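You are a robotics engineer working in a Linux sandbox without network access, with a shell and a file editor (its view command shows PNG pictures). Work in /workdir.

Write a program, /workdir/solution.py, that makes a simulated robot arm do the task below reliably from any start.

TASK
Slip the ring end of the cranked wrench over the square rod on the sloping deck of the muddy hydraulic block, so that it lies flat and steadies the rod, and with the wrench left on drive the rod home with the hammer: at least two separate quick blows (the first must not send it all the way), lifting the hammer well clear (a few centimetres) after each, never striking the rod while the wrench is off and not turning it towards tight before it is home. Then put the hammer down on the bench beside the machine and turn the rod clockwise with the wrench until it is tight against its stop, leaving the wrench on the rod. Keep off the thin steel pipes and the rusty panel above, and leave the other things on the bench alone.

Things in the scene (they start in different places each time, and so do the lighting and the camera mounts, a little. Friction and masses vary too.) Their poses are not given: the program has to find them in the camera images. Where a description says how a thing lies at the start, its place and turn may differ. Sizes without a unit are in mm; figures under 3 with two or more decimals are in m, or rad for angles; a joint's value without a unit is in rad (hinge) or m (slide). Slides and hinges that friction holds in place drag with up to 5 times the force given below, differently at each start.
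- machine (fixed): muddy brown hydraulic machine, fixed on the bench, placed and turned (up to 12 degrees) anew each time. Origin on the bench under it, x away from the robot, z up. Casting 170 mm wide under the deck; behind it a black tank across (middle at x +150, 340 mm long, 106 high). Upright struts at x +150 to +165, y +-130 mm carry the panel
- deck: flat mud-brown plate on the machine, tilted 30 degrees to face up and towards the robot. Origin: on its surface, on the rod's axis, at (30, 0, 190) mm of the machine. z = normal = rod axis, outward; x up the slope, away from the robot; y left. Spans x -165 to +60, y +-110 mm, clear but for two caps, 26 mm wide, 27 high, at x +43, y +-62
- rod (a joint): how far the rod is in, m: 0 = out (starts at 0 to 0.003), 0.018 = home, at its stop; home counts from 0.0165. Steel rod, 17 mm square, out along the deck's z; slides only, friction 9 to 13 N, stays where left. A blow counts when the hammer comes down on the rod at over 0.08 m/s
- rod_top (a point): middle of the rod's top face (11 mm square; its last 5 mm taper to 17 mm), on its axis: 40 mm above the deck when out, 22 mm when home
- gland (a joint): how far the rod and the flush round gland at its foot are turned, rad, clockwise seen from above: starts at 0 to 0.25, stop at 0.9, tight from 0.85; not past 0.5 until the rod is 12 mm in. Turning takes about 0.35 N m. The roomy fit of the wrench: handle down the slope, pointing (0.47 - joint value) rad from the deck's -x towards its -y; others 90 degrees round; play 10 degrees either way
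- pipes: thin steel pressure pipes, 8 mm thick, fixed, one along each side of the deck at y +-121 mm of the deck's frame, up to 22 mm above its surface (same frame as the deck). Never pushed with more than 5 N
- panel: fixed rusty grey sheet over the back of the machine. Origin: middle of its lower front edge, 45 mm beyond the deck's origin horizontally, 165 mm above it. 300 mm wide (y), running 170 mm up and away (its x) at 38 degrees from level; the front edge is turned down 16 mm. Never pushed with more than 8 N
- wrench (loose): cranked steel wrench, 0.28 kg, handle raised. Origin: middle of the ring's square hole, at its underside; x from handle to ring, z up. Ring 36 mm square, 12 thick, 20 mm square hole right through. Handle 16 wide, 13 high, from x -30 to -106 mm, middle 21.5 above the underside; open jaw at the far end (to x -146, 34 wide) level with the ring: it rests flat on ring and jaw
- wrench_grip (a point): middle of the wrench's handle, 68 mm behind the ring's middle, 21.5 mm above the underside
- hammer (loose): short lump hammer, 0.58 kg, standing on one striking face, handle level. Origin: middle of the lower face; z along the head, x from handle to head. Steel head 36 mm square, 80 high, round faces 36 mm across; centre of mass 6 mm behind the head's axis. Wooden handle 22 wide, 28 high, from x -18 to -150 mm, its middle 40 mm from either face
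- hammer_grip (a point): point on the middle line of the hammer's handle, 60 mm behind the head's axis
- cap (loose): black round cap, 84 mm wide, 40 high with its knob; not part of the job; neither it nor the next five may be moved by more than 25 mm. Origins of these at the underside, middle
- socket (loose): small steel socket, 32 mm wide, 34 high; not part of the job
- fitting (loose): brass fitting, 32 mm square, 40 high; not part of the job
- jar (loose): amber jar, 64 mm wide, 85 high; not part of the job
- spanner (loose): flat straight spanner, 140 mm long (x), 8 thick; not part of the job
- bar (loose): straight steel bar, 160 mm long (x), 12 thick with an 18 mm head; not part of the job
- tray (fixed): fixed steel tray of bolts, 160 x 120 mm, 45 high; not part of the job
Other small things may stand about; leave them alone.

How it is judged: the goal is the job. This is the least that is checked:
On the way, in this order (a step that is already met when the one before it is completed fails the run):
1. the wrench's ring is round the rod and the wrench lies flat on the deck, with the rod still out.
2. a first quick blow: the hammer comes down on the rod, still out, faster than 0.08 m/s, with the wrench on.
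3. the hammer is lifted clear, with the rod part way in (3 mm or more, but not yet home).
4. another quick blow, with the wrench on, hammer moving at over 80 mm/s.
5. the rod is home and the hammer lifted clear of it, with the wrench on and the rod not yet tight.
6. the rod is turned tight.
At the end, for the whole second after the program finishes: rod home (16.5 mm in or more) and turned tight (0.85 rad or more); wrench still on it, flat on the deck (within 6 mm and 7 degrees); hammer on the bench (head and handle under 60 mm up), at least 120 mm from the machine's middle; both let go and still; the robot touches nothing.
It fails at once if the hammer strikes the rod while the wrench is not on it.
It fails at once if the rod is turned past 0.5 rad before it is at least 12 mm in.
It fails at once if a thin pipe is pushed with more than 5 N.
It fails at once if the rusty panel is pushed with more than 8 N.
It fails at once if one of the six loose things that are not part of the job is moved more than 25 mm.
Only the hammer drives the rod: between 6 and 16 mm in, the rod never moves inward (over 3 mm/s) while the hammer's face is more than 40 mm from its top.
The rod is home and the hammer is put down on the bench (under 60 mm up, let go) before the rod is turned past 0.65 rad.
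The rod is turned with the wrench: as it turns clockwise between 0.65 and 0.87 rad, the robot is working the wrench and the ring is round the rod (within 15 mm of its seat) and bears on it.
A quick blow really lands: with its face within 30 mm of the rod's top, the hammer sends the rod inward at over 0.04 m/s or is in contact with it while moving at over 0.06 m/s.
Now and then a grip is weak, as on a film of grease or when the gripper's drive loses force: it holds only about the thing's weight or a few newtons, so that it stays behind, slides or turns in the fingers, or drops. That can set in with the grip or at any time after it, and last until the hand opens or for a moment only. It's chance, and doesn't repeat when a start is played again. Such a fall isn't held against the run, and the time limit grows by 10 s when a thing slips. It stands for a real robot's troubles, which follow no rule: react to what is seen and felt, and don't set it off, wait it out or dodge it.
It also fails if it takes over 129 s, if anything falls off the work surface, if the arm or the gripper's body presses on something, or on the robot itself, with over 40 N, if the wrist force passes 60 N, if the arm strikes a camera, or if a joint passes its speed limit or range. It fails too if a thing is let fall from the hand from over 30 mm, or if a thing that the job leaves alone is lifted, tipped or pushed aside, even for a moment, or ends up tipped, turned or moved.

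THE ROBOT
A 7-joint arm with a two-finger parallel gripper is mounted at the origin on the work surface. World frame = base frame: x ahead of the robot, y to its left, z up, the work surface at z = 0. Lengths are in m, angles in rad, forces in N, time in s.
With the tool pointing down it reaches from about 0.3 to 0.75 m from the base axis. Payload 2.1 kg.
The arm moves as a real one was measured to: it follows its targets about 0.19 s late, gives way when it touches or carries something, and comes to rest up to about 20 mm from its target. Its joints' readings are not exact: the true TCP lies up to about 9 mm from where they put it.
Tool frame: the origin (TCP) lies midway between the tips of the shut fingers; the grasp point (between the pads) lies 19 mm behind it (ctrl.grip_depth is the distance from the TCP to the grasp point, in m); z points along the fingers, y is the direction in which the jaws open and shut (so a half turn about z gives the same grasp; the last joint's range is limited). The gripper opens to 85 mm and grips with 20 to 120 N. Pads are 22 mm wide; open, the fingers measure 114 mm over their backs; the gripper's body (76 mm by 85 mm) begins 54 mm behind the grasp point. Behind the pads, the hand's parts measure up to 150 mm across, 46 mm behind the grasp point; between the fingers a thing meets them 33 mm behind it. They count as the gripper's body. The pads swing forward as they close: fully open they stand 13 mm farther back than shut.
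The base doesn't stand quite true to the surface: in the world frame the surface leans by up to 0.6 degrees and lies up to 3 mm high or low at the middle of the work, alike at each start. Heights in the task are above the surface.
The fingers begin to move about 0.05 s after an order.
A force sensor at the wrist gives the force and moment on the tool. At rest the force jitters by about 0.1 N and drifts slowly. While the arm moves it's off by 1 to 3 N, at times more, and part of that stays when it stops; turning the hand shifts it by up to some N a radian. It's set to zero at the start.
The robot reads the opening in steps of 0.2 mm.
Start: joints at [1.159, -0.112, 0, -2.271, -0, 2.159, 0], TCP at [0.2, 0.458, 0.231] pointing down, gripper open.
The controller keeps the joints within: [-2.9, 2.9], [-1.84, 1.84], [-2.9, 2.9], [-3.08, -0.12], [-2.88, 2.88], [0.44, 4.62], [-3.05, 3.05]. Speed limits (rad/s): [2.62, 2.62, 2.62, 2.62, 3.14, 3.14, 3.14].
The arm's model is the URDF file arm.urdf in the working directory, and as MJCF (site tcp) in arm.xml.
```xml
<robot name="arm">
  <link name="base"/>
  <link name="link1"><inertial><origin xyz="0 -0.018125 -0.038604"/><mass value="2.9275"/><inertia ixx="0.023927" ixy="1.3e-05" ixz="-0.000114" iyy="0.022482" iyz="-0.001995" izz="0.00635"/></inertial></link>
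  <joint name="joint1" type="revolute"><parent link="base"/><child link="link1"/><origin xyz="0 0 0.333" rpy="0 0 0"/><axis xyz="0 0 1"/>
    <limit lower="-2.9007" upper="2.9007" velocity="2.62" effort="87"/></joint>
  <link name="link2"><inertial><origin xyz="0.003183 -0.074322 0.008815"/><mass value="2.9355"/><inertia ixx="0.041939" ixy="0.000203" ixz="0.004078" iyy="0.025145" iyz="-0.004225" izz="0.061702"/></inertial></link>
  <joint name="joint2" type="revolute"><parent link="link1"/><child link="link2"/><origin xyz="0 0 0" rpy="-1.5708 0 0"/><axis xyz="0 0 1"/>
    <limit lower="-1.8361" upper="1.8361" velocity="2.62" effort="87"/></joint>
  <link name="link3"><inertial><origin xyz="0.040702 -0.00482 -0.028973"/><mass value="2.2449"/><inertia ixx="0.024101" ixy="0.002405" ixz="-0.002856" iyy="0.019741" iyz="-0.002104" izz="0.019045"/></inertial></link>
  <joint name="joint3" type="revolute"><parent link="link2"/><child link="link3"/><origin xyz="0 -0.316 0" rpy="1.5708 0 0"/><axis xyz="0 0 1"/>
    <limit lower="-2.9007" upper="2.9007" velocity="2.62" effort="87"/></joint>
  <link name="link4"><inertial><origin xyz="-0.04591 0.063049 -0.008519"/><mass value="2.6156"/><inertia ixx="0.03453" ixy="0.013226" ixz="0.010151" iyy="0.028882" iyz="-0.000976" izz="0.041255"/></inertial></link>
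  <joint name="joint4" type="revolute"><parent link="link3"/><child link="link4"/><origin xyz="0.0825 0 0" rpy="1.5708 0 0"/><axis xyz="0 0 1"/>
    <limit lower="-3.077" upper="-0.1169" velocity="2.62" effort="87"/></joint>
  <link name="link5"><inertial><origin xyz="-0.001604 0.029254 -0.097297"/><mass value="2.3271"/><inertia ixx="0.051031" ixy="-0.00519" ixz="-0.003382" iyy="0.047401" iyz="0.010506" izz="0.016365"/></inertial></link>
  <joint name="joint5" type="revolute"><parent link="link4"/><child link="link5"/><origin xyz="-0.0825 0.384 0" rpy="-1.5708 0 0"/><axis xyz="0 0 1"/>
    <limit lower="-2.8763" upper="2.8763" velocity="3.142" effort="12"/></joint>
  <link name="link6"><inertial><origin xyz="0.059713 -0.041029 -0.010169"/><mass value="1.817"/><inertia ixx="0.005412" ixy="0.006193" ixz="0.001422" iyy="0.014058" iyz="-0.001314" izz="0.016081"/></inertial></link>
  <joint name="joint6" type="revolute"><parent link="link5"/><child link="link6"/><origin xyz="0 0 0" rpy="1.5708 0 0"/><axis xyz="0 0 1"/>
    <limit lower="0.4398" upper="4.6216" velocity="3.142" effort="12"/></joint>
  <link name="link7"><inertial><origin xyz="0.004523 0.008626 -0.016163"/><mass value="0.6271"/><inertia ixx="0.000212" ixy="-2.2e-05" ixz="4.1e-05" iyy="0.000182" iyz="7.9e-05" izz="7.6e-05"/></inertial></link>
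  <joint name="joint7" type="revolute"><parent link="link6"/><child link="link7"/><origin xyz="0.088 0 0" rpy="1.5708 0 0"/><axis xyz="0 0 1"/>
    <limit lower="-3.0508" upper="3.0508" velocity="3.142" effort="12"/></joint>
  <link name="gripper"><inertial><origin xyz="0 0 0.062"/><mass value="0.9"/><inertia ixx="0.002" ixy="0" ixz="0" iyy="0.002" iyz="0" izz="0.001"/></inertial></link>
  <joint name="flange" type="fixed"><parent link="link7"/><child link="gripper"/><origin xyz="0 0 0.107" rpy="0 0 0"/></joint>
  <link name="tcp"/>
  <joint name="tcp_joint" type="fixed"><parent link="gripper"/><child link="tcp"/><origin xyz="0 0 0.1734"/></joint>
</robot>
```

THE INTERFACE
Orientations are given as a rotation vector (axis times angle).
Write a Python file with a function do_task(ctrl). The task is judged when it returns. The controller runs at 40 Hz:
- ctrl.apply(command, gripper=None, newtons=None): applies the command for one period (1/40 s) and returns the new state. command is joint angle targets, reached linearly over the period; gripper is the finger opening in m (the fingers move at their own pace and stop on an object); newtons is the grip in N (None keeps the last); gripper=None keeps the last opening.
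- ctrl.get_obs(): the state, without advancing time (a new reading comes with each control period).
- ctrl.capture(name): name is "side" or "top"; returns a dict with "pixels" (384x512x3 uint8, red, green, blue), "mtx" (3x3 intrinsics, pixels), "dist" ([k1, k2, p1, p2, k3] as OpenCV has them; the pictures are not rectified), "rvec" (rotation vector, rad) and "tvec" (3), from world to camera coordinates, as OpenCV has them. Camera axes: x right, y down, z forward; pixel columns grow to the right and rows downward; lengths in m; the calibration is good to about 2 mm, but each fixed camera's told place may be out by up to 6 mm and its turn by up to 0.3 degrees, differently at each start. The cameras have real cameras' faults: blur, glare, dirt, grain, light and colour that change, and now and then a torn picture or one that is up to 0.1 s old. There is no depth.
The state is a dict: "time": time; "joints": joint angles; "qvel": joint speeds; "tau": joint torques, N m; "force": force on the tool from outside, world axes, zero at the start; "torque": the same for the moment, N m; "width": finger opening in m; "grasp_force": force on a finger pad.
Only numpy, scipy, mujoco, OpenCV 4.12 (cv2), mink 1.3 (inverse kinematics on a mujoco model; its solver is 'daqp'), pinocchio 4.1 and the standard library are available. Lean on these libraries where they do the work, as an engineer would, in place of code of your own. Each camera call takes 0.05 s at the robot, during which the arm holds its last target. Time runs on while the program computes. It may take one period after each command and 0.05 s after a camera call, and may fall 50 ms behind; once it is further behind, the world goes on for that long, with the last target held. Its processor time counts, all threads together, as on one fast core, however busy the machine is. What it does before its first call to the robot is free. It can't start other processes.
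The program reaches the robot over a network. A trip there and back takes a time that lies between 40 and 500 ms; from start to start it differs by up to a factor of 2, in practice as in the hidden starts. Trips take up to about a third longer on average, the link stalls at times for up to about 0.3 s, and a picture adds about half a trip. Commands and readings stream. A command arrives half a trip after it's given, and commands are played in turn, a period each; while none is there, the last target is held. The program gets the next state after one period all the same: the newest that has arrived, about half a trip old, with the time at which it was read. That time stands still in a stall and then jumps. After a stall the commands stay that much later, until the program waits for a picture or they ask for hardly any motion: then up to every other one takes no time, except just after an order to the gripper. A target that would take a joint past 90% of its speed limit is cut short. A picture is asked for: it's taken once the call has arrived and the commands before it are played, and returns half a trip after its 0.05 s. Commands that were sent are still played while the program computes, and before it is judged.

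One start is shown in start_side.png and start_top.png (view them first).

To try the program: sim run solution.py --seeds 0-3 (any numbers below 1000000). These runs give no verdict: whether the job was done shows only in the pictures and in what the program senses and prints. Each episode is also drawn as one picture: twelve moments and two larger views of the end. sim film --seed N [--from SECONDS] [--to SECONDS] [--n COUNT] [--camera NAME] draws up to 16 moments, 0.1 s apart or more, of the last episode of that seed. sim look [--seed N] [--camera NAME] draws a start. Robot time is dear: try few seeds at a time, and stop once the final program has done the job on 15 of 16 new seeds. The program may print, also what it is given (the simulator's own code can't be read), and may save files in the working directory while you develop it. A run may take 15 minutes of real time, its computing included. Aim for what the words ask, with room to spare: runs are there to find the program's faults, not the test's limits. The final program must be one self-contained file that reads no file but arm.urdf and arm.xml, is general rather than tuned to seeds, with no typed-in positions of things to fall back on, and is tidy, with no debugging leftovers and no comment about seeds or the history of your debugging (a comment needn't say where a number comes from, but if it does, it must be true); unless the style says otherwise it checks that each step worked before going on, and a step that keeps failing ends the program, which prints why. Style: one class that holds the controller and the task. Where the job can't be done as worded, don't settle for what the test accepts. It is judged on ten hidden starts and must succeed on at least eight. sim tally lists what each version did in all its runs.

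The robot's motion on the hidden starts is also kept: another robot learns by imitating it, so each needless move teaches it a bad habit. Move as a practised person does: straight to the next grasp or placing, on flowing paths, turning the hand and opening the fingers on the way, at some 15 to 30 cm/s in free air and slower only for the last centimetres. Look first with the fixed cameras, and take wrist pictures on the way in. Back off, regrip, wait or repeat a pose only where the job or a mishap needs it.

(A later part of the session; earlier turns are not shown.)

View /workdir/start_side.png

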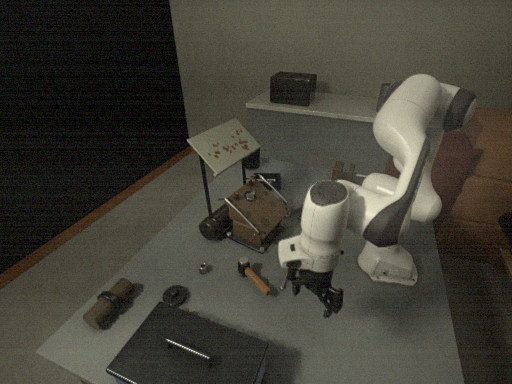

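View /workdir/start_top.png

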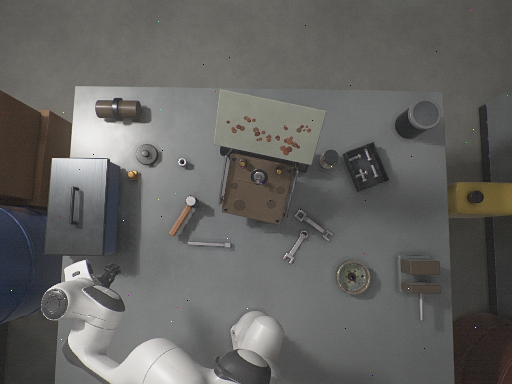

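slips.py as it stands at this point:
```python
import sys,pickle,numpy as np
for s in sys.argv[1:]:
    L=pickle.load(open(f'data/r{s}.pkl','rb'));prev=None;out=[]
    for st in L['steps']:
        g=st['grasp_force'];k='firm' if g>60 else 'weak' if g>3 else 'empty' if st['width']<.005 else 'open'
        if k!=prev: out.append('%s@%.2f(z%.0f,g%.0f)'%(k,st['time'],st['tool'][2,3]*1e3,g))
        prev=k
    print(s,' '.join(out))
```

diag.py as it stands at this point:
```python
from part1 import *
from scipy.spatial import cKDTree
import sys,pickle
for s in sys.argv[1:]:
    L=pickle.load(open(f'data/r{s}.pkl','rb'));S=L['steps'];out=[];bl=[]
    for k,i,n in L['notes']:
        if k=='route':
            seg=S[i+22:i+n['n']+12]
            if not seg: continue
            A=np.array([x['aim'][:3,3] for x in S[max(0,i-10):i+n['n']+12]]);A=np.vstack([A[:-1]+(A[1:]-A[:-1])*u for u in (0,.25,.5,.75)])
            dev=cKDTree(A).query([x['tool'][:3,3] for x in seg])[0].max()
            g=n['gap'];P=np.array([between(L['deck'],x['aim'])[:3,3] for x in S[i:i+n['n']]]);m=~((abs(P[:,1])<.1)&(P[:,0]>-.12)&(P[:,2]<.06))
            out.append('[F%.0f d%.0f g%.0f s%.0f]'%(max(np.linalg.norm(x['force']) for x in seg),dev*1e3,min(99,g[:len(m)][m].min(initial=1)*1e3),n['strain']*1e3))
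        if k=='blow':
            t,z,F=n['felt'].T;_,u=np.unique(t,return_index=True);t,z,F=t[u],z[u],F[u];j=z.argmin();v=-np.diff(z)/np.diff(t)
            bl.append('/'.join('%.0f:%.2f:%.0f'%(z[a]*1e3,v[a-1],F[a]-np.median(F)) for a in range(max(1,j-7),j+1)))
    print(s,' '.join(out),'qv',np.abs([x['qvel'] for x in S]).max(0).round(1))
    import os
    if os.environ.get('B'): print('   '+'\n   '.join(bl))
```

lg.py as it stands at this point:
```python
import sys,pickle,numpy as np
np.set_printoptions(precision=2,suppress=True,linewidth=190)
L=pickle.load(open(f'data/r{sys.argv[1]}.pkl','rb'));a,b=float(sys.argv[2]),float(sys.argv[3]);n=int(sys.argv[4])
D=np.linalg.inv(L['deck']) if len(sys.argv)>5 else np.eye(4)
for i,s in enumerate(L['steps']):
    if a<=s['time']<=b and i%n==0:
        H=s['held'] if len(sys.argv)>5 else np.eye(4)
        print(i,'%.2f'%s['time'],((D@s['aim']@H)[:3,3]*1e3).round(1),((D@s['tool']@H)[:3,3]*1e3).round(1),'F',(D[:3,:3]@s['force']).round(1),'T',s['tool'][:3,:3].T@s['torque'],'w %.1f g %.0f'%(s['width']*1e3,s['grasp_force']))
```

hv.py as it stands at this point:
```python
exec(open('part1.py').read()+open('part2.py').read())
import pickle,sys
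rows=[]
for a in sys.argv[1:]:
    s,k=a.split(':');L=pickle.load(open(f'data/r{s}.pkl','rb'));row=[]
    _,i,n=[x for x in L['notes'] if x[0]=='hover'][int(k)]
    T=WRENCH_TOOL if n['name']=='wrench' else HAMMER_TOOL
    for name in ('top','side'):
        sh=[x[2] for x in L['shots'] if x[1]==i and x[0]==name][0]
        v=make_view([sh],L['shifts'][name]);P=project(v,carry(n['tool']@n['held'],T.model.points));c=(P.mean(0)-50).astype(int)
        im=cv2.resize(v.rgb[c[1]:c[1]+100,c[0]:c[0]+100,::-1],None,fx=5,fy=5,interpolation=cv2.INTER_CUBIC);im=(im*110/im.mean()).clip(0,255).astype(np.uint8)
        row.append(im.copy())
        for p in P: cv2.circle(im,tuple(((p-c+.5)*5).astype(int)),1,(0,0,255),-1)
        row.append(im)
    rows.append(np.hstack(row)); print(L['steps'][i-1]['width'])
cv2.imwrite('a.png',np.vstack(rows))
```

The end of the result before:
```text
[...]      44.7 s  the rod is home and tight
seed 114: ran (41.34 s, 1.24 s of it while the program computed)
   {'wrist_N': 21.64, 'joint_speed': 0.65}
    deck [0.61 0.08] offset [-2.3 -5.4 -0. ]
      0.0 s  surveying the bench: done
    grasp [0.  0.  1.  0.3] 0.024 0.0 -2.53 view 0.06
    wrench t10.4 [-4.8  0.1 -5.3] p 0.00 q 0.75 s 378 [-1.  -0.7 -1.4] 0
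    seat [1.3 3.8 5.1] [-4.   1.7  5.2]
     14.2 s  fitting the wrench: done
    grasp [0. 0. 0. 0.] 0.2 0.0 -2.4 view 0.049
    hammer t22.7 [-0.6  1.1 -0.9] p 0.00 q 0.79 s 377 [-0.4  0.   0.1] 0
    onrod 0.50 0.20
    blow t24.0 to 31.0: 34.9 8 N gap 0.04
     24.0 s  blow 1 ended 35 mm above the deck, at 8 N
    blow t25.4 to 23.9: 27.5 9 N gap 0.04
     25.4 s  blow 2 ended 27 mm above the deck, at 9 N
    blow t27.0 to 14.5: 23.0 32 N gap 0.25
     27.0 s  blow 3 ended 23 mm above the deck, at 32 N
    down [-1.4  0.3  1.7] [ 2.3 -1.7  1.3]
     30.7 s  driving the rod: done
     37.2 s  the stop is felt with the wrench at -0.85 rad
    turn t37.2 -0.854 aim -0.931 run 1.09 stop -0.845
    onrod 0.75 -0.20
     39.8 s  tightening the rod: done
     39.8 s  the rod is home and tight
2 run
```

```bash
cd /workdir && python slips.py 207; python diag.py 207; python lg.py 207 19.5 24.5 3 | cut -c1-130; python hv.py 207:1
```

View /workdir/a.png

```text
207 open@3.23(z228,g0) firm@8.86(z7,g104) weak@9.16(z7,g56) firm@9.63(z9,g61) open@18.05(z171,g0) firm@21.90(z21,g104) weak@36.39(z34,g34) open@36.42(z34,g0) weak@39.21(z161,g51) firm@39.25(z161,g117) weak@43.47(z171,g12) open@43.49(z171,g2)
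207 [F4 d3 g38 s0] [F7 d7 g41 s0] [F7 d7 g32 s0] [F4 d4 g50 s0] [F8 d8 g36 s0] [F14 d4 g34 s0] [F4 d9 g30 s0] qv [1.5 1.2 1.2 1.4 1.2 1.2 2.1]
591 19.56 [523.  231.3 206.2] [492.6  35.6 241.1] F [ 0.2 -0.9  2.7] T [-0.1  -0.49  0.01] w 53.9 g 0
594 19.63 [526.9 256.  197.4] [497.3  64.4 240.1] F [-1.7 -1.6  1.3] T [-0.12 -0.45  0.01] w 53.9 g 0
597 19.68 [530.6 279.4 188.3] [501.4  89.5 238.2] F [-0.6  0.5  0.8] T [-0.14 -0.41  0.01] w 53.9 g 0
600 19.75 [534.  301.3 179.1] [503.7 103.7 236.5] F [-0.9 -0.   1. ] T [-0.13 -0.37  0.  ] w 53.9 g 0
603 19.82 [537.2 321.4 170.2] [507.5 127.1 233.2] F [-0.6 -0.5  1.3] T [-0.13 -0.34  0.01] w 53.9 g 0
606 19.91 [540.  339.6 162. ] [512.8 159.5 227. ] F [ 0.8 -0.3  0.2] T [-0.14 -0.28  0.01] w 53.9 g 0
609 19.98 [542.5 355.5 154.5] [517.1 185.9 220.5] F [-0.6  1.1 -0.9] T [-0.12 -0.24  0.  ] w 53.9 g 0
612 20.07 [544.7 369.2 148. ] [522.4 217.8 211.4] F [-0.5 -2.7  0.6] T [-0.11 -0.19  0.01] w 53.9 g 0
615 20.15 [546.4 380.5 142.3] [526.6 243.1 203.2] F [0.5 0.5 1. ] T [-0.09 -0.17  0.  ] w 53.9 g 0
618 20.19 [547.9 389.6 136.3] [528.8 256.8 198.4] F [ 0.  -0.6  1.7] T [-0.07 -0.14 -0.01] w 53.9 g 0
621 20.27 [548.9 396.4 128.4] [532.7 280.1 189.6] F [2.1 0.8 0.8] T [-0.05 -0.11 -0.  ] w 53.9 g 0
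624 20.32 [549.7 401.2 118.2] [536.4 301.6 180.7] F [0.4 1.7 0.7] T [-0.04 -0.09  0.  ] w 53.9 g 0
627 20.38 [550.2 404.2 105.8] [538.3 312.8 175.6] F [ 0.7  1.7 -1.9] T [-0.01 -0.09  0.  ] w 53.9 g 0
630 20.46 [550.4 405.7  91.8] [541.5 331.4 166.9] F [-1.5  1.7  0.1] T [ 0.01 -0.06 -0.  ] w 53.9 g 0
633 20.53 [550.5 406.3  76.9] [544.3 348.  158.5] F [-1.3  1.9  0.1] T [ 0.02 -0.07  0.  ] w 53.9 g 0
636 20.61 [550.5 406.3  62.1] [546.2 362.9 150.9] F [-0.2 -0.6 -1.3] T [ 0.05 -0.07 -0.  ] w 53.9 g 0
639 20.72 [550.5 406.3  48.6] [548.4 380.2 141.6] F [-1.7 -0.2  0.5] T [ 0.07 -0.07  0.  ] w 53.9 g 0
642 20.79 [550.5 406.3  37.3] [549.6 389.3 135.1] F [-1.8  0.6 -0.8] T [ 0.07 -0.07  0.  ] w 53.9 g 0
645 20.89 [550.5 406.3  29.1] [550.4 398.  123.8] F [-0.3  1.7  0.1] T [ 0.09 -0.08 -0.01] w 53.9 g 0
648 20.97 [550.5 406.3  24.2] [549.9 401.3 112.4] F [0.5 2.1 1.3] T [ 0.08 -0.05 -0.01] w 53.9 g 0
651 21.04 [550.5 406.3  22.2] [550.3 404.   99. ] F [-1.9  0.7  0.5] T [ 0.1  -0.07 -0.  ] w 53.9 g 0
654 21.14 [550.5 406.3  22. ] [550.6 405.3  84.1] F [-0.3 -0.8 -1.2] T [ 0.09 -0.04 -0.01] w 53.9 g 0
657 21.22 [550.5 406.3  22. ] [551.1 406.   63.7] F [ 1.1 -0.1  0.1] T [ 0.1  -0.03 -0.01] w 53.9 g 0
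660 21.27 [550.5 406.3  22. ] [551.2 406.   49.2] F [-0.6 -0.4 -0.3] T [ 0.09 -0.03 -0.01] w 53.9 g 0
663 21.34 [550.5 406.3  22. ] [551.1 406.   40.7] F [-0.7  0.1 -1.1] T [ 0.09 -0.04 -0.  ] w 53.9 g 0
666 21.42 [550.5 406.3  22. ] [550.9 405.9  30.3] F [-0.2 -0.9 -0.5] T [ 0.08 -0.03 -0.01] w 53.9 g 0
669 21.52 [550.5 406.3  22. ] [550.9 405.8  22.1] F [-0.5 -0.1  0. ] T [ 0.08 -0.03 -0.  ] w 53.9 g 0
672 21.59 [550.5 406.3  22. ] [551.  405.9  20. ] F [-0.7  0.3 -0.7] T [ 0.08 -0.04 -0.01] w 53.9 g 0
675 21.63 [550.5 406.3  22. ] [551.1 405.9  19.9] F [-0.8  0.3 -0.6] T [ 0.09 -0.03 -0.  ] w 53.9 g 0
678 21.71 [550.5 406.3  22. ] [551.5 406.3  20.4] F [-0.4 -0.1  0. ] T [ 0.1  -0.04 -0.  ] w 48.2 g 0
681 21.80 [550.5 406.3  22. ] [551.7 406.5  20.6] F [-0.5 -0.1 -0.1] T [ 0.07 -0.03 -0.01] w 34.4 g 0
684 21.88 [550.5 406.3  22. ] [551.7 406.5  20.5] F [-0.9 -0.1  0.1] T [ 0.11 -0.04 -0.01] w 23.3 g 0
687 21.93 [550.5 406.3  22. ] [551.9 406.7  20.7] F [-1.2  0.   1. ] T [-0.06 -0.    0.01] w 20.4 g 117
690 22.00 [550.5 406.3  22.2] [552.2 406.8  20.9] F [-1.1 -0.2  1. ] T [-0.14  0.08  0.01] w 20.4 g 117
693 22.09 [550.5 406.3  24.7] [552.2 406.8  20.9] F [-1.1 -0.2  0.9] T [-0.13  0.12  0.  ] w 20.4 g 117
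696 22.17 [550.5 406.3  31.8] [552.2 406.8  20.9] F [-1.1 -0.5  0.9] T [-0.11  0.13  0.  ] w 20.4 g 117
699 22.25 [550.5 406.3  43.9] [552.2 406.8  20.9] F [-1.  -0.3  1. ] T [-0.12  0.12  0.01] w 20.4 g 117
702 22.32 [550.5 406.3  60.5] [552.2 406.8  20.9] F [-0.9 -0.2  0.8] T [-0.12  0.12  0.01] w 20.4 g 117
705 22.38 [550.5 406.3  80.3] [552.2 406.8  20.9] F [-1.  -0.3  0.9] T [-0.12  0.13  0.  ] w 20.4 g 117
708 22.43 [550.5 406.1 101.2] [552.2 406.8  20.9] F [-1.1 -0.3  1. ] T [-0.12  0.12  0.01] w 20.4 g 117
711 22.51 [550.3 405.3 121.4] [552.3 406.9  21. ] F [-0.9 -0.6 -1.3] T [-0.14  0.12  0.01] w 20.4 g 117
714 22.62 [549.9 403.2 139.3] [552.6 407.3  22.8] F [-0.6 -0.5 -7.2] T [ 0.06 -0.33 -0.  ] w 20.4 g 117
717 22.69 [549.3 399.5 153.5] [552.5 407.4  29. ] F [-0.2  0.6 -8. ] T [ 0.05 -0.33 -0.  ] w 20.4 g 117
720 22.70 [548.2 393.8 163.7] [552.6 407.6  34. ] F [-0.3  0.9 -7.5] T [ 0.06 -0.34 -0.  ] w 20.4 g 117
723 22.77 [546.8 385.9 170.5] [552.9 407.7  42.1] F [-0.5  0.5 -6.5] T [ 0.09 -0.34 -0.01] w 20.4 g 117
726 22.84 [545.  375.7 176. ] [553.4 408.   61. ] F [-0.3 -0.1 -6. ] T [ 0.07 -0.33 -0.01] w 20.4 g 117
729 23.00 [542.8 363.2 182.5] [554.  407.8 109.1] F [-1.   0.2 -5.9] T [ 0.07 -0.36 -0.  ] w 20.4 g 117
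732 23.08 [540.1 348.3 190. ] [554.1 406.4 132.3] F [-1.8  0.8 -5.9] T [ 0.08 -0.37 -0.01] w 20.4 g 117
735 23.16 [537.  331.2 198.5] [553.8 403.5 149. ] F [-0.3 -1.4 -4.3] T [ 0.05 -0.38  0.  ] w 20.4 g 117
738 23.18 [533.6 312.  207.7] [553.7 401.3 156.4] F [-0.6 -0.8 -3.3] T [ 0.07 -0.39 -0.  ] w 20.4 g 117
741 23.24 [529.8 290.9 217.2] [553.4 398.4 162.1] F [-0.1  1.2 -3.1] T [ 0.23 -0.5  -0.02] w 20.4 g 117
744 23.32 [525.7 268.1 226.8] [551.2 391.  168.8] F [-0.9  0.3 -6.1] T [-0.   -0.38 -0.  ] w 20.4 g 117
747 23.44 [521.4 244.  236.1] [547.5 374.2 176. ] F [-2.   1.9 -5.5] T [-0.01 -0.46  0.  ] w 20.4 g 117
750 23.49 [516.9 218.7 244.6] [546.2 361.9 181.7] F [-0.5  2.7 -5.1] T [-0.02 -0.48  0.  ] w 20.4 g 117
753 23.56 [512.3 192.8 252. ] [545.1 354.2 185.5] F [-1.3  2.8 -5. ] T [-0.1  -0.37  0.  ] w 20.4 g 117
756 23.63 [507.6 166.5 258.1] [542.6 339.9 193.4] F [-0.3  0.6 -6.2] T [-0.12 -0.45  0.01] w 20.4 g 117
759 23.68 [502.8 140.1 262.8] [541.2 331.4 198. ] F [-1.6 -0.1 -5.3] T [-0.13 -0.5   0.01] w 20.4 g 117
762 23.75 [498.2 114.1 266. ] [538.4 314.7 206.9] F [ 0.3  1.  -5.8] T [-0.16 -0.54  0.02] w 20.4 g 117
765 23.92 [493.6  88.8 267.8] [535.3 295.1 216.4] F [ 0.8  0.3 -4.8] T [-0.32 -0.56  0.  ] w 20.4 g 117
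768 23.98 [489.3  64.4 268.4] [527.4 242.6 238.5] F [ 2.3  0.8 -3.9] T [-0.29 -0.61  0.03] w 20.4 g 117
771 24.03 [485.2  41.4 268.1] [525.2 228.2 243.7] F [ 1.1 -1.  -1.6] T [-0.34 -0.64  0.04] w 20.4 g 117
774 24.11 [481.3  20.  267.1] [520.7 201.3 252.4] F [-0.3 -1.1 -7. ] T [-0.38 -0.69  0.04] w 20.4 g 117
777 24.21 [477.8   0.5 265.7] [514.1 164.9 261.5] F [ 0.8  1.6 -5.7] T [-0.41 -0.78  0.05] w 20.4 g 117
780 24.28 [474.7 -17.  264.1] [508.8 137.8 266.4] F [ 0.3 -1.  -5.8] T [-0.43 -0.89  0.05] w 20.4 g 117
783 24.36 [472.  -32.2 262.5] [503.4 111.3 269.5] F [-1.8  0.7 -5.7] T [-0.42 -0.99  0.06] w 20.4 g 117
786 24.43 [469.7 -45.1 261. ] [498.3  85.8 271.3] F [-0.2 -0.6 -1.7] T [-0.4  -0.62  0.04] w 20.4 g 105
0.01998
```

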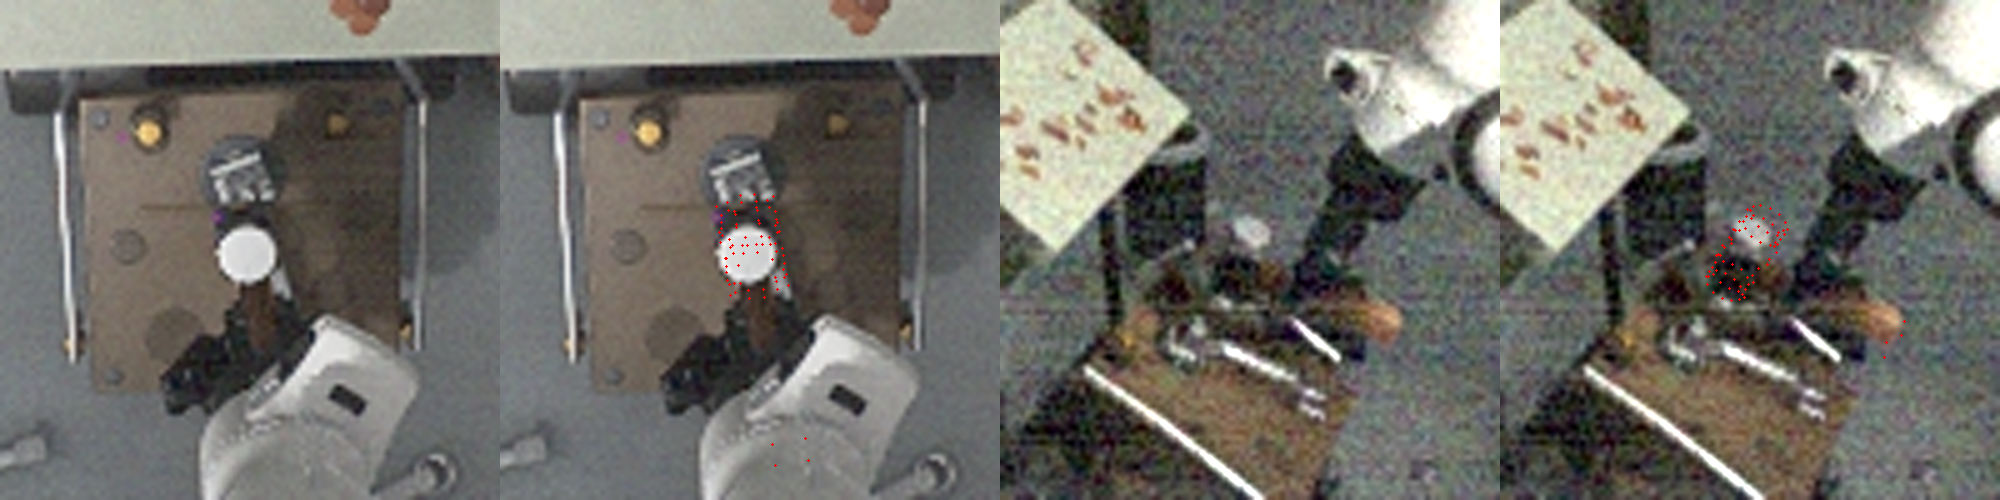

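```bash
cd /workdir && python lg.py 207 24.2 24.9 1 | cut -c1-10,50-130; python lg.py 207 8.8 10.2 2 | cut -c1-10,28-130; cat > ws.py <<'P'
import pickle,glob,numpy as np,itertools
for f in sorted(glob.glob('data/r*.pkl')):
    L=pickle.load(open(f,'rb'))
    if not isinstance(L,dict) or 'steps' not in L: continue
    S=L['steps'];o=[]
    for k,g in itertools.groupby(S,key=lambda s:s['g']==0):
        g=list(g)
        if not k: continue
        G=np.array([s['grasp_force'] for s in g]);W=np.array([s['width'] for s in g])*1e3
        if not (G>100).any(): continue
        a=np.argmax(G>100)+4
        if a>=len(G): continue
        o.append('w%.1f-%.1f g%.0f'%(W[a:].min(),W[a:].max(),G[a:].min())+('@%.1f'%g[a+G[a:].argmin()]['time'] if G[a:].min()<108 else ''))
    print(f[5:-4],' | '.join(o))
P
python ws.py
```

```text
777 24.21  F [ 0.8  1.6 -5.7] T [-0.41 -0.78  0.05] w 20.4 g 117
778 24.23  F [ 0.3 -0.4 -5.1] T [-0.42 -0.82  0.05] w 20.4 g 117
779 24.26  F [ 0.5 -1.1 -5.1] T [-0.42 -0.86  0.05] w 20.4 g 117
780 24.28  F [ 0.3 -1.  -5.8] T [-0.43 -0.89  0.05] w 20.4 g 117
781 24.31  F [-0.8 -0.3 -6. ] T [-0.42 -0.92  0.05] w 20.4 g 117
782 24.33  F [-2.2  0.6 -3.9] T [-0.43 -0.96  0.04] w 20.4 g 117
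783 24.36  F [-1.8  0.7 -5.7] T [-0.42 -0.99  0.06] w 20.4 g 117
784 24.38  F [-2.2  0.7 -2.8] T [-0.32 -0.76  0.06] w 20.4 g 117
785 24.41  F [-1.9 -1.4 -1.3] T [-0.35 -0.73  0.03] w 20.4 g 113
786 24.43  F [-0.2 -0.6 -1.7] T [-0.4  -0.62  0.04] w 20.4 g 105
787 24.46  F [-0.7 -2.2 -3.2] T [-0.78 -0.91  0.11] w 20.0 g 120
788 24.48  F [-0.8 -2.3 -4. ] T [-0.45 -1.24  0.06] w 20.0 g 120
789 24.51  F [-1.1 -2.3 -5.7] T [-0.39 -1.24  0.04] w 20.0 g 120
790 24.53  F [-1.5 -1.1 -5.7] T [-0.37 -1.26  0.05] w 20.0 g 120
791 24.56  F [-1.4 -1.8 -4.5] T [-0.35 -1.28  0.05] w 20.0 g 120
792 24.58  F [-2.6 -0.9 -4.3] T [-0.32 -1.32  0.04] w 20.0 g 120
793 24.61  F [-2.7 -1.6 -4.4] T [-0.3  -1.34  0.04] w 20.0 g 120
794 24.63  F [-2.   0.1 -5.8] T [-0.28 -1.36  0.04] w 20.0 g 120
795 24.66  F [-3.3  0.1 -6.6] T [-0.26 -1.39  0.04] w 20.0 g 120
796 24.68  F [-0.7 -1.1 -5.8] T [-0.26 -1.4   0.04] w 20.0 g 120
797 24.71  F [-0.7 -0.3 -4.5] T [-0.26 -1.41  0.04] w 20.0 g 120
798 24.73  F [-1.2 -1.4 -5.2] T [-0.21 -1.46  0.03] w 20.0 g 120
799 24.76  F [-1. -2. -6.] T [-0.18 -1.48  0.03] w 20.0 g 120
800 24.78  F [-2.2 -2.6 -6.7] T [-0.16 -1.5   0.03] w 20.0 g 120
801 24.81  F [-1.  -1.1 -6.7] T [-0.14 -1.52  0.02] w 20.0 g 120
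802 24.83  F [-0.4 -1.9 -6.5] T [-0.11 -1.54  0.03] w 20.0 g 120
803 24.86  F [-1.  -1.3 -5.7] T [-0.08 -1.55  0.02] w 20.0 g 120
804 24.88  F [-1.5 -1.  -5.1] T [-0.07 -1.57  0.01] w 20.0 g 120
226 8.83 [7. ] [ 512.7 -327.6    6.4] F [-0.1 -0.6  2. ] T [ 0.06 -0.    0.02] w 16.0 g 2
228 8.88 [7. ] [ 513.2 -328.1    6.8] F [ 0.6 -0.9 -1.5] T [-0.11  0.08  0.01] w 13.1 g 120
230 8.98 [7. ] [ 513.5 -328.3    6.9] F [-0.3 -0.1  0.7] T [ 0.07 -0.02 -0.01] w 13.1 g 121
232 9.03 [7.1] [ 513.5 -328.3    6.9] F [-0.3 -0.2  0.6] T [ 0.07 -0.02 -0.01] w 13.1 g 121
234 9.05 [7.7] [ 513.5 -328.3    6.9] F [-0.4 -0.3  0.6] T [ 0.07 -0.03 -0.01] w 13.1 g 121
236 9.08 [9.2] [ 513.5 -328.3    7. ] F [-0.5 -0.1  0.9] T [ 0.07 -0.11  0.03] w 13.1 g 121
238 9.13 [1.9] [ 513.5 -328.4    6.9] F [-0.5 -0.2  0.8] T [ 0.11 -0.05  0.01] w 13.1 g 121
240 9.18 [6. ] [ 513.4 -328.3    6.8] F [ 0.1 -0.2  1.2] T [-0.11  0.02 -0.  ] w 15.3 g 33
242 9.27 [0.4] [ 513.4 -328.3    6.6] F [-0.2 -0.2 -0. ] T [ 0.04 -0.02  0.  ] w 15.5 g 24
244 9.32 [1.1] [ 513.5 -328.3    6.6] F [-0.2 -0.1  0.3] T [ 0.05 -0.01 -0.  ] w 15.5 g 24
246 9.38 [1.1] [ 513.4 -328.3    6.6] F [-0.1 -0.   0.2] T [ 0.04 -0.01 -0.01] w 15.5 g 24
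248 9.43 [1.1] [ 513.4 -328.3    6.6] F [-0.1 -0.1  0.2] T [ 0.03 -0.01 -0.  ] w 15.5 g 24
250 9.47 [1.1] [ 513.5 -328.3    6.6] F [-0.9  0.1 -0.6] T [ 0.18 -0.1   0.  ] w 15.5 g 24
252 9.53 [1.1] [ 513.5 -328.3    6.6] F [-0.7 -0.  -2.5] T [ 0.14 -0.04  0.  ] w 15.5 g 24
254 9.53 [1.1] [ 513.6 -328.4    6.8] F [-0.6  0.5 -2.7] T [ 0.17 -0.04 -0.01] w 15.5 g 24
256 9.58 [1.1] [ 513.7 -328.4    7.3] F [ 0.4  0.1 -3. ] T [ 0.13 -0.01  0.  ] w 15.5 g 23
258 9.63 [1.1] [ 513.8 -328.5    9.1] F [-0.4 -0.6 -4.6] T [ 0.06 -0.04  0.  ] w 14.2 g 61
260 9.72 [1.1] [ 514.  -328.5   12.4] F [ 0.  -0.4 -3.9] T [ 0.04 -0.01  0.  ] w 12.9 g 122
262 9.77 [1.1] [ 514.1 -328.4   19.2] F [-0.1 -0.3 -0.8] T [ 0.01  0.01 -0.  ] w 12.9 g 122
264 9.82 [1.1] [ 514.1 -328.5   20.3] F [ 0.1 -0.2 -3.9] T [-0.    0.01 -0.01] w 12.9 g 122
266 9.86 [1.1] [ 513.5 -328.1   19.8] F [ 0.1  0.2 -3.7] T [ 0.04 -0.01 -0.  ] w 12.9 g 122
268 9.91 [1.1] [ 513.1 -327.8   19.4] F [-0.1  0.  -3.3] T [ 0.02 -0.01  0.  ] w 12.9 g 122
270 9.96 [1.1] [ 512.7 -327.6   19.1] F [-0.4  0.4 -3.3] T [ 0.03 -0.01 -0.  ] w 12.9 g 122
272 10.00 21.2] [ 512.5 -327.4   18.9] F [ 0.  -0.2 -3.6] T [ 0.04 -0.02 -0.01] w 12.9 g 122
274 10.05 22.1] [ 512.4 -327.4   18.8] F [-0.2 -0.1 -3.4] T [ 0.04 -0.01  0.  ] w 12.9 g 122
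276 10.10 24.2] [ 512.4 -327.3   18.9] F [-0.2 -0.1 -3.2] T [ 0.03 -0.01 -0.  ] w 12.9 g 122
278 10.15 28.1] [ 512.4 -327.4   18.8] F [-0.2 -0.1 -3.4] T [ 0.03 -0.01 -0.  ] w 12.9 g 122
r0 w13.3-13.3 g120 | w20.2-20.2 g116 | w13.1-13.1 g117
r1 w13.3-13.3 g119 | w20.4-20.4 g117 | w13.3-13.3 g117
r10 w13.1-13.1 g120 | w20.2-20.2 g116 | w13.1-13.1 g117
r100 w13.3-13.3 g120 | w20.4-20.4 g117 | w13.8-13.8 g117
r101 w13.1-13.3 g112 | w20.4-20.4 g117 | w13.3-13.5 g117
r102 w13.3-13.3 g120 | w20.4-20.4 g117 | w13.3-13.3 g117
r103 w13.1-13.1 g120 | w20.9-20.9 g112 | w13.3-13.3 g116
r104 w13.3-13.3 g119 | w20.4-20.4 g116 | w13.5-13.5 g117
r105 w13.1-13.1 g119 | w0.0-21.5 g0@21.8 | w0.0-21.5 g0@30.0 | w20.2-20.4 g117 | w12.7-12.7 g118
r106 w13.3-13.3 g119 | w0.0-21.8 g0@16.4 | w20.2-20.2 g117 | w13.3-13.5 g117
r107 w13.3-15.8 g6@9.4 | w13.3-15.1 g44@20.9 | w13.3-13.3 g120 | w20.4-20.4 g117 | w13.3-13.3 g117
r108 w13.3-13.3 g119 | w20.4-20.4 g117 | w13.3-13.3 g117
r109 w13.3-13.3 g119 | w20.4-20.4 g117 | w13.5-16.0 g23@35.0
r110 w13.3-15.5 g11@6.3 | w0.0-15.8 g0@16.8 | w13.3-13.3 g119 | w20.4-20.4 g115 | w13.5-13.5 g117
r111 w13.3-13.3 g119 | w20.4-20.4 g115 | w13.3-13.3 g117
r112 w13.3-13.3 g120 | w20.2-20.4 g117 | w13.1-13.1 g118
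r113 w13.3-13.3 g120 | w0.0-21.8 g0@20.1 | w20.4-20.4 g116 | w13.3-13.3 g117
r114 w13.1-13.1 g117 | w20.2-20.2 g116 | w13.8-13.8 g117
r115 w0.0-15.5 g0@8.4 | w13.1-13.1 g120 | w20.4-20.4 g117 | w13.3-13.3 g117
r12 w13.3-13.3 g120 | w20.4-20.4 g117
r16 w12.9-13.1 g111 | w20.4-20.4 g117 | w13.1-13.1 g118
r17 w13.3-13.3 g120 | w5.8-21.5 g0@16.8 | w20.4-20.4 g116
r18 w13.3-13.8 g102@11.3 | w20.6-20.9 g111 | w13.5-14.2 g88@34.0
r19 w13.1-13.1 g120 | w19.8-20.0 g117 | w13.1-13.1 g119
r2 w13.3-13.3 g120 | w20.4-20.4 g117 | w13.1-13.1 g117
r20 w13.1-13.1 g120 | w12.7-12.7 g117 | w20.4-20.4 g117 | w13.1-15.5 g18@43.5 | w13.1-13.1 g118
r207 w12.9-15.5 g22@9.6 | w20.0-20.4 g105@24.4 | w13.3-13.3 g116
r21 w13.3-13.3 g119
r22 w13.3-13.3 g119 | w20.2-20.4 g117 | w13.5-13.5 g117
r23 w13.3-13.3 g121 | w13.3-13.3 g120 | w20.4-20.4 g117 | w13.3-13.3 g117
r24 w13.1-13.3 g120 | w12.7-14.0 g79@22.5 | w20.4-20.4 g117 | w12.7-12.7 g118
r25 w14.0-15.8 g10@8.1 | w13.1-13.1 g120 | w20.4-20.4 g117 | w20.2-21.5 g30@35.3 | w13.1-13.1 g117
r26 w13.3-13.3 g120
r27 w13.3-13.3 g120 | w20.4-20.4 g116
r28 w13.3-13.3 g120 | w20.4-20.4 g116 | w22.0-22.2 g118 | w22.2-22.2 g118 | w14.0-14.0 g116
r29 w12.9-13.1 g117 | w20.4-20.4 g116 | w12.7-12.7 g118
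r3 w13.1-13.1 g120 | w20.4-20.4 g117 | w13.1-13.1 g119
r35 w13.3-13.3 g120 | w19.3-19.3 g117 | w13.3-13.3 g118
r36 w13.1-13.1 g120 | w20.4-20.4 g117 | w13.3-13.3 g117
r38 w13.3-13.3 g120 | w20.4-21.1 g112 | w13.3-13.3 g117
r4 w13.5-13.5 g117 | w20.4-20.6 g115 | w13.5-16.2 g24@41.0
r5 w13.3-13.3 g119 | w20.2-20.4 g115 | w13.3-13.3 g117
r6 w13.3-13.3 g119 | w20.4-20.4 g115 | w13.1-13.1 g118
r7 w13.5-13.5 g117 | w20.4-20.9 g114 | w13.3-13.3 g118
r8 w13.3-13.3 g119
r9 w13.3-13.3 g120 | w12.0-12.2 g118 | w13.3-13.3 g120 | w20.4-20.4 g116 | w13.3-13.3 g117
```

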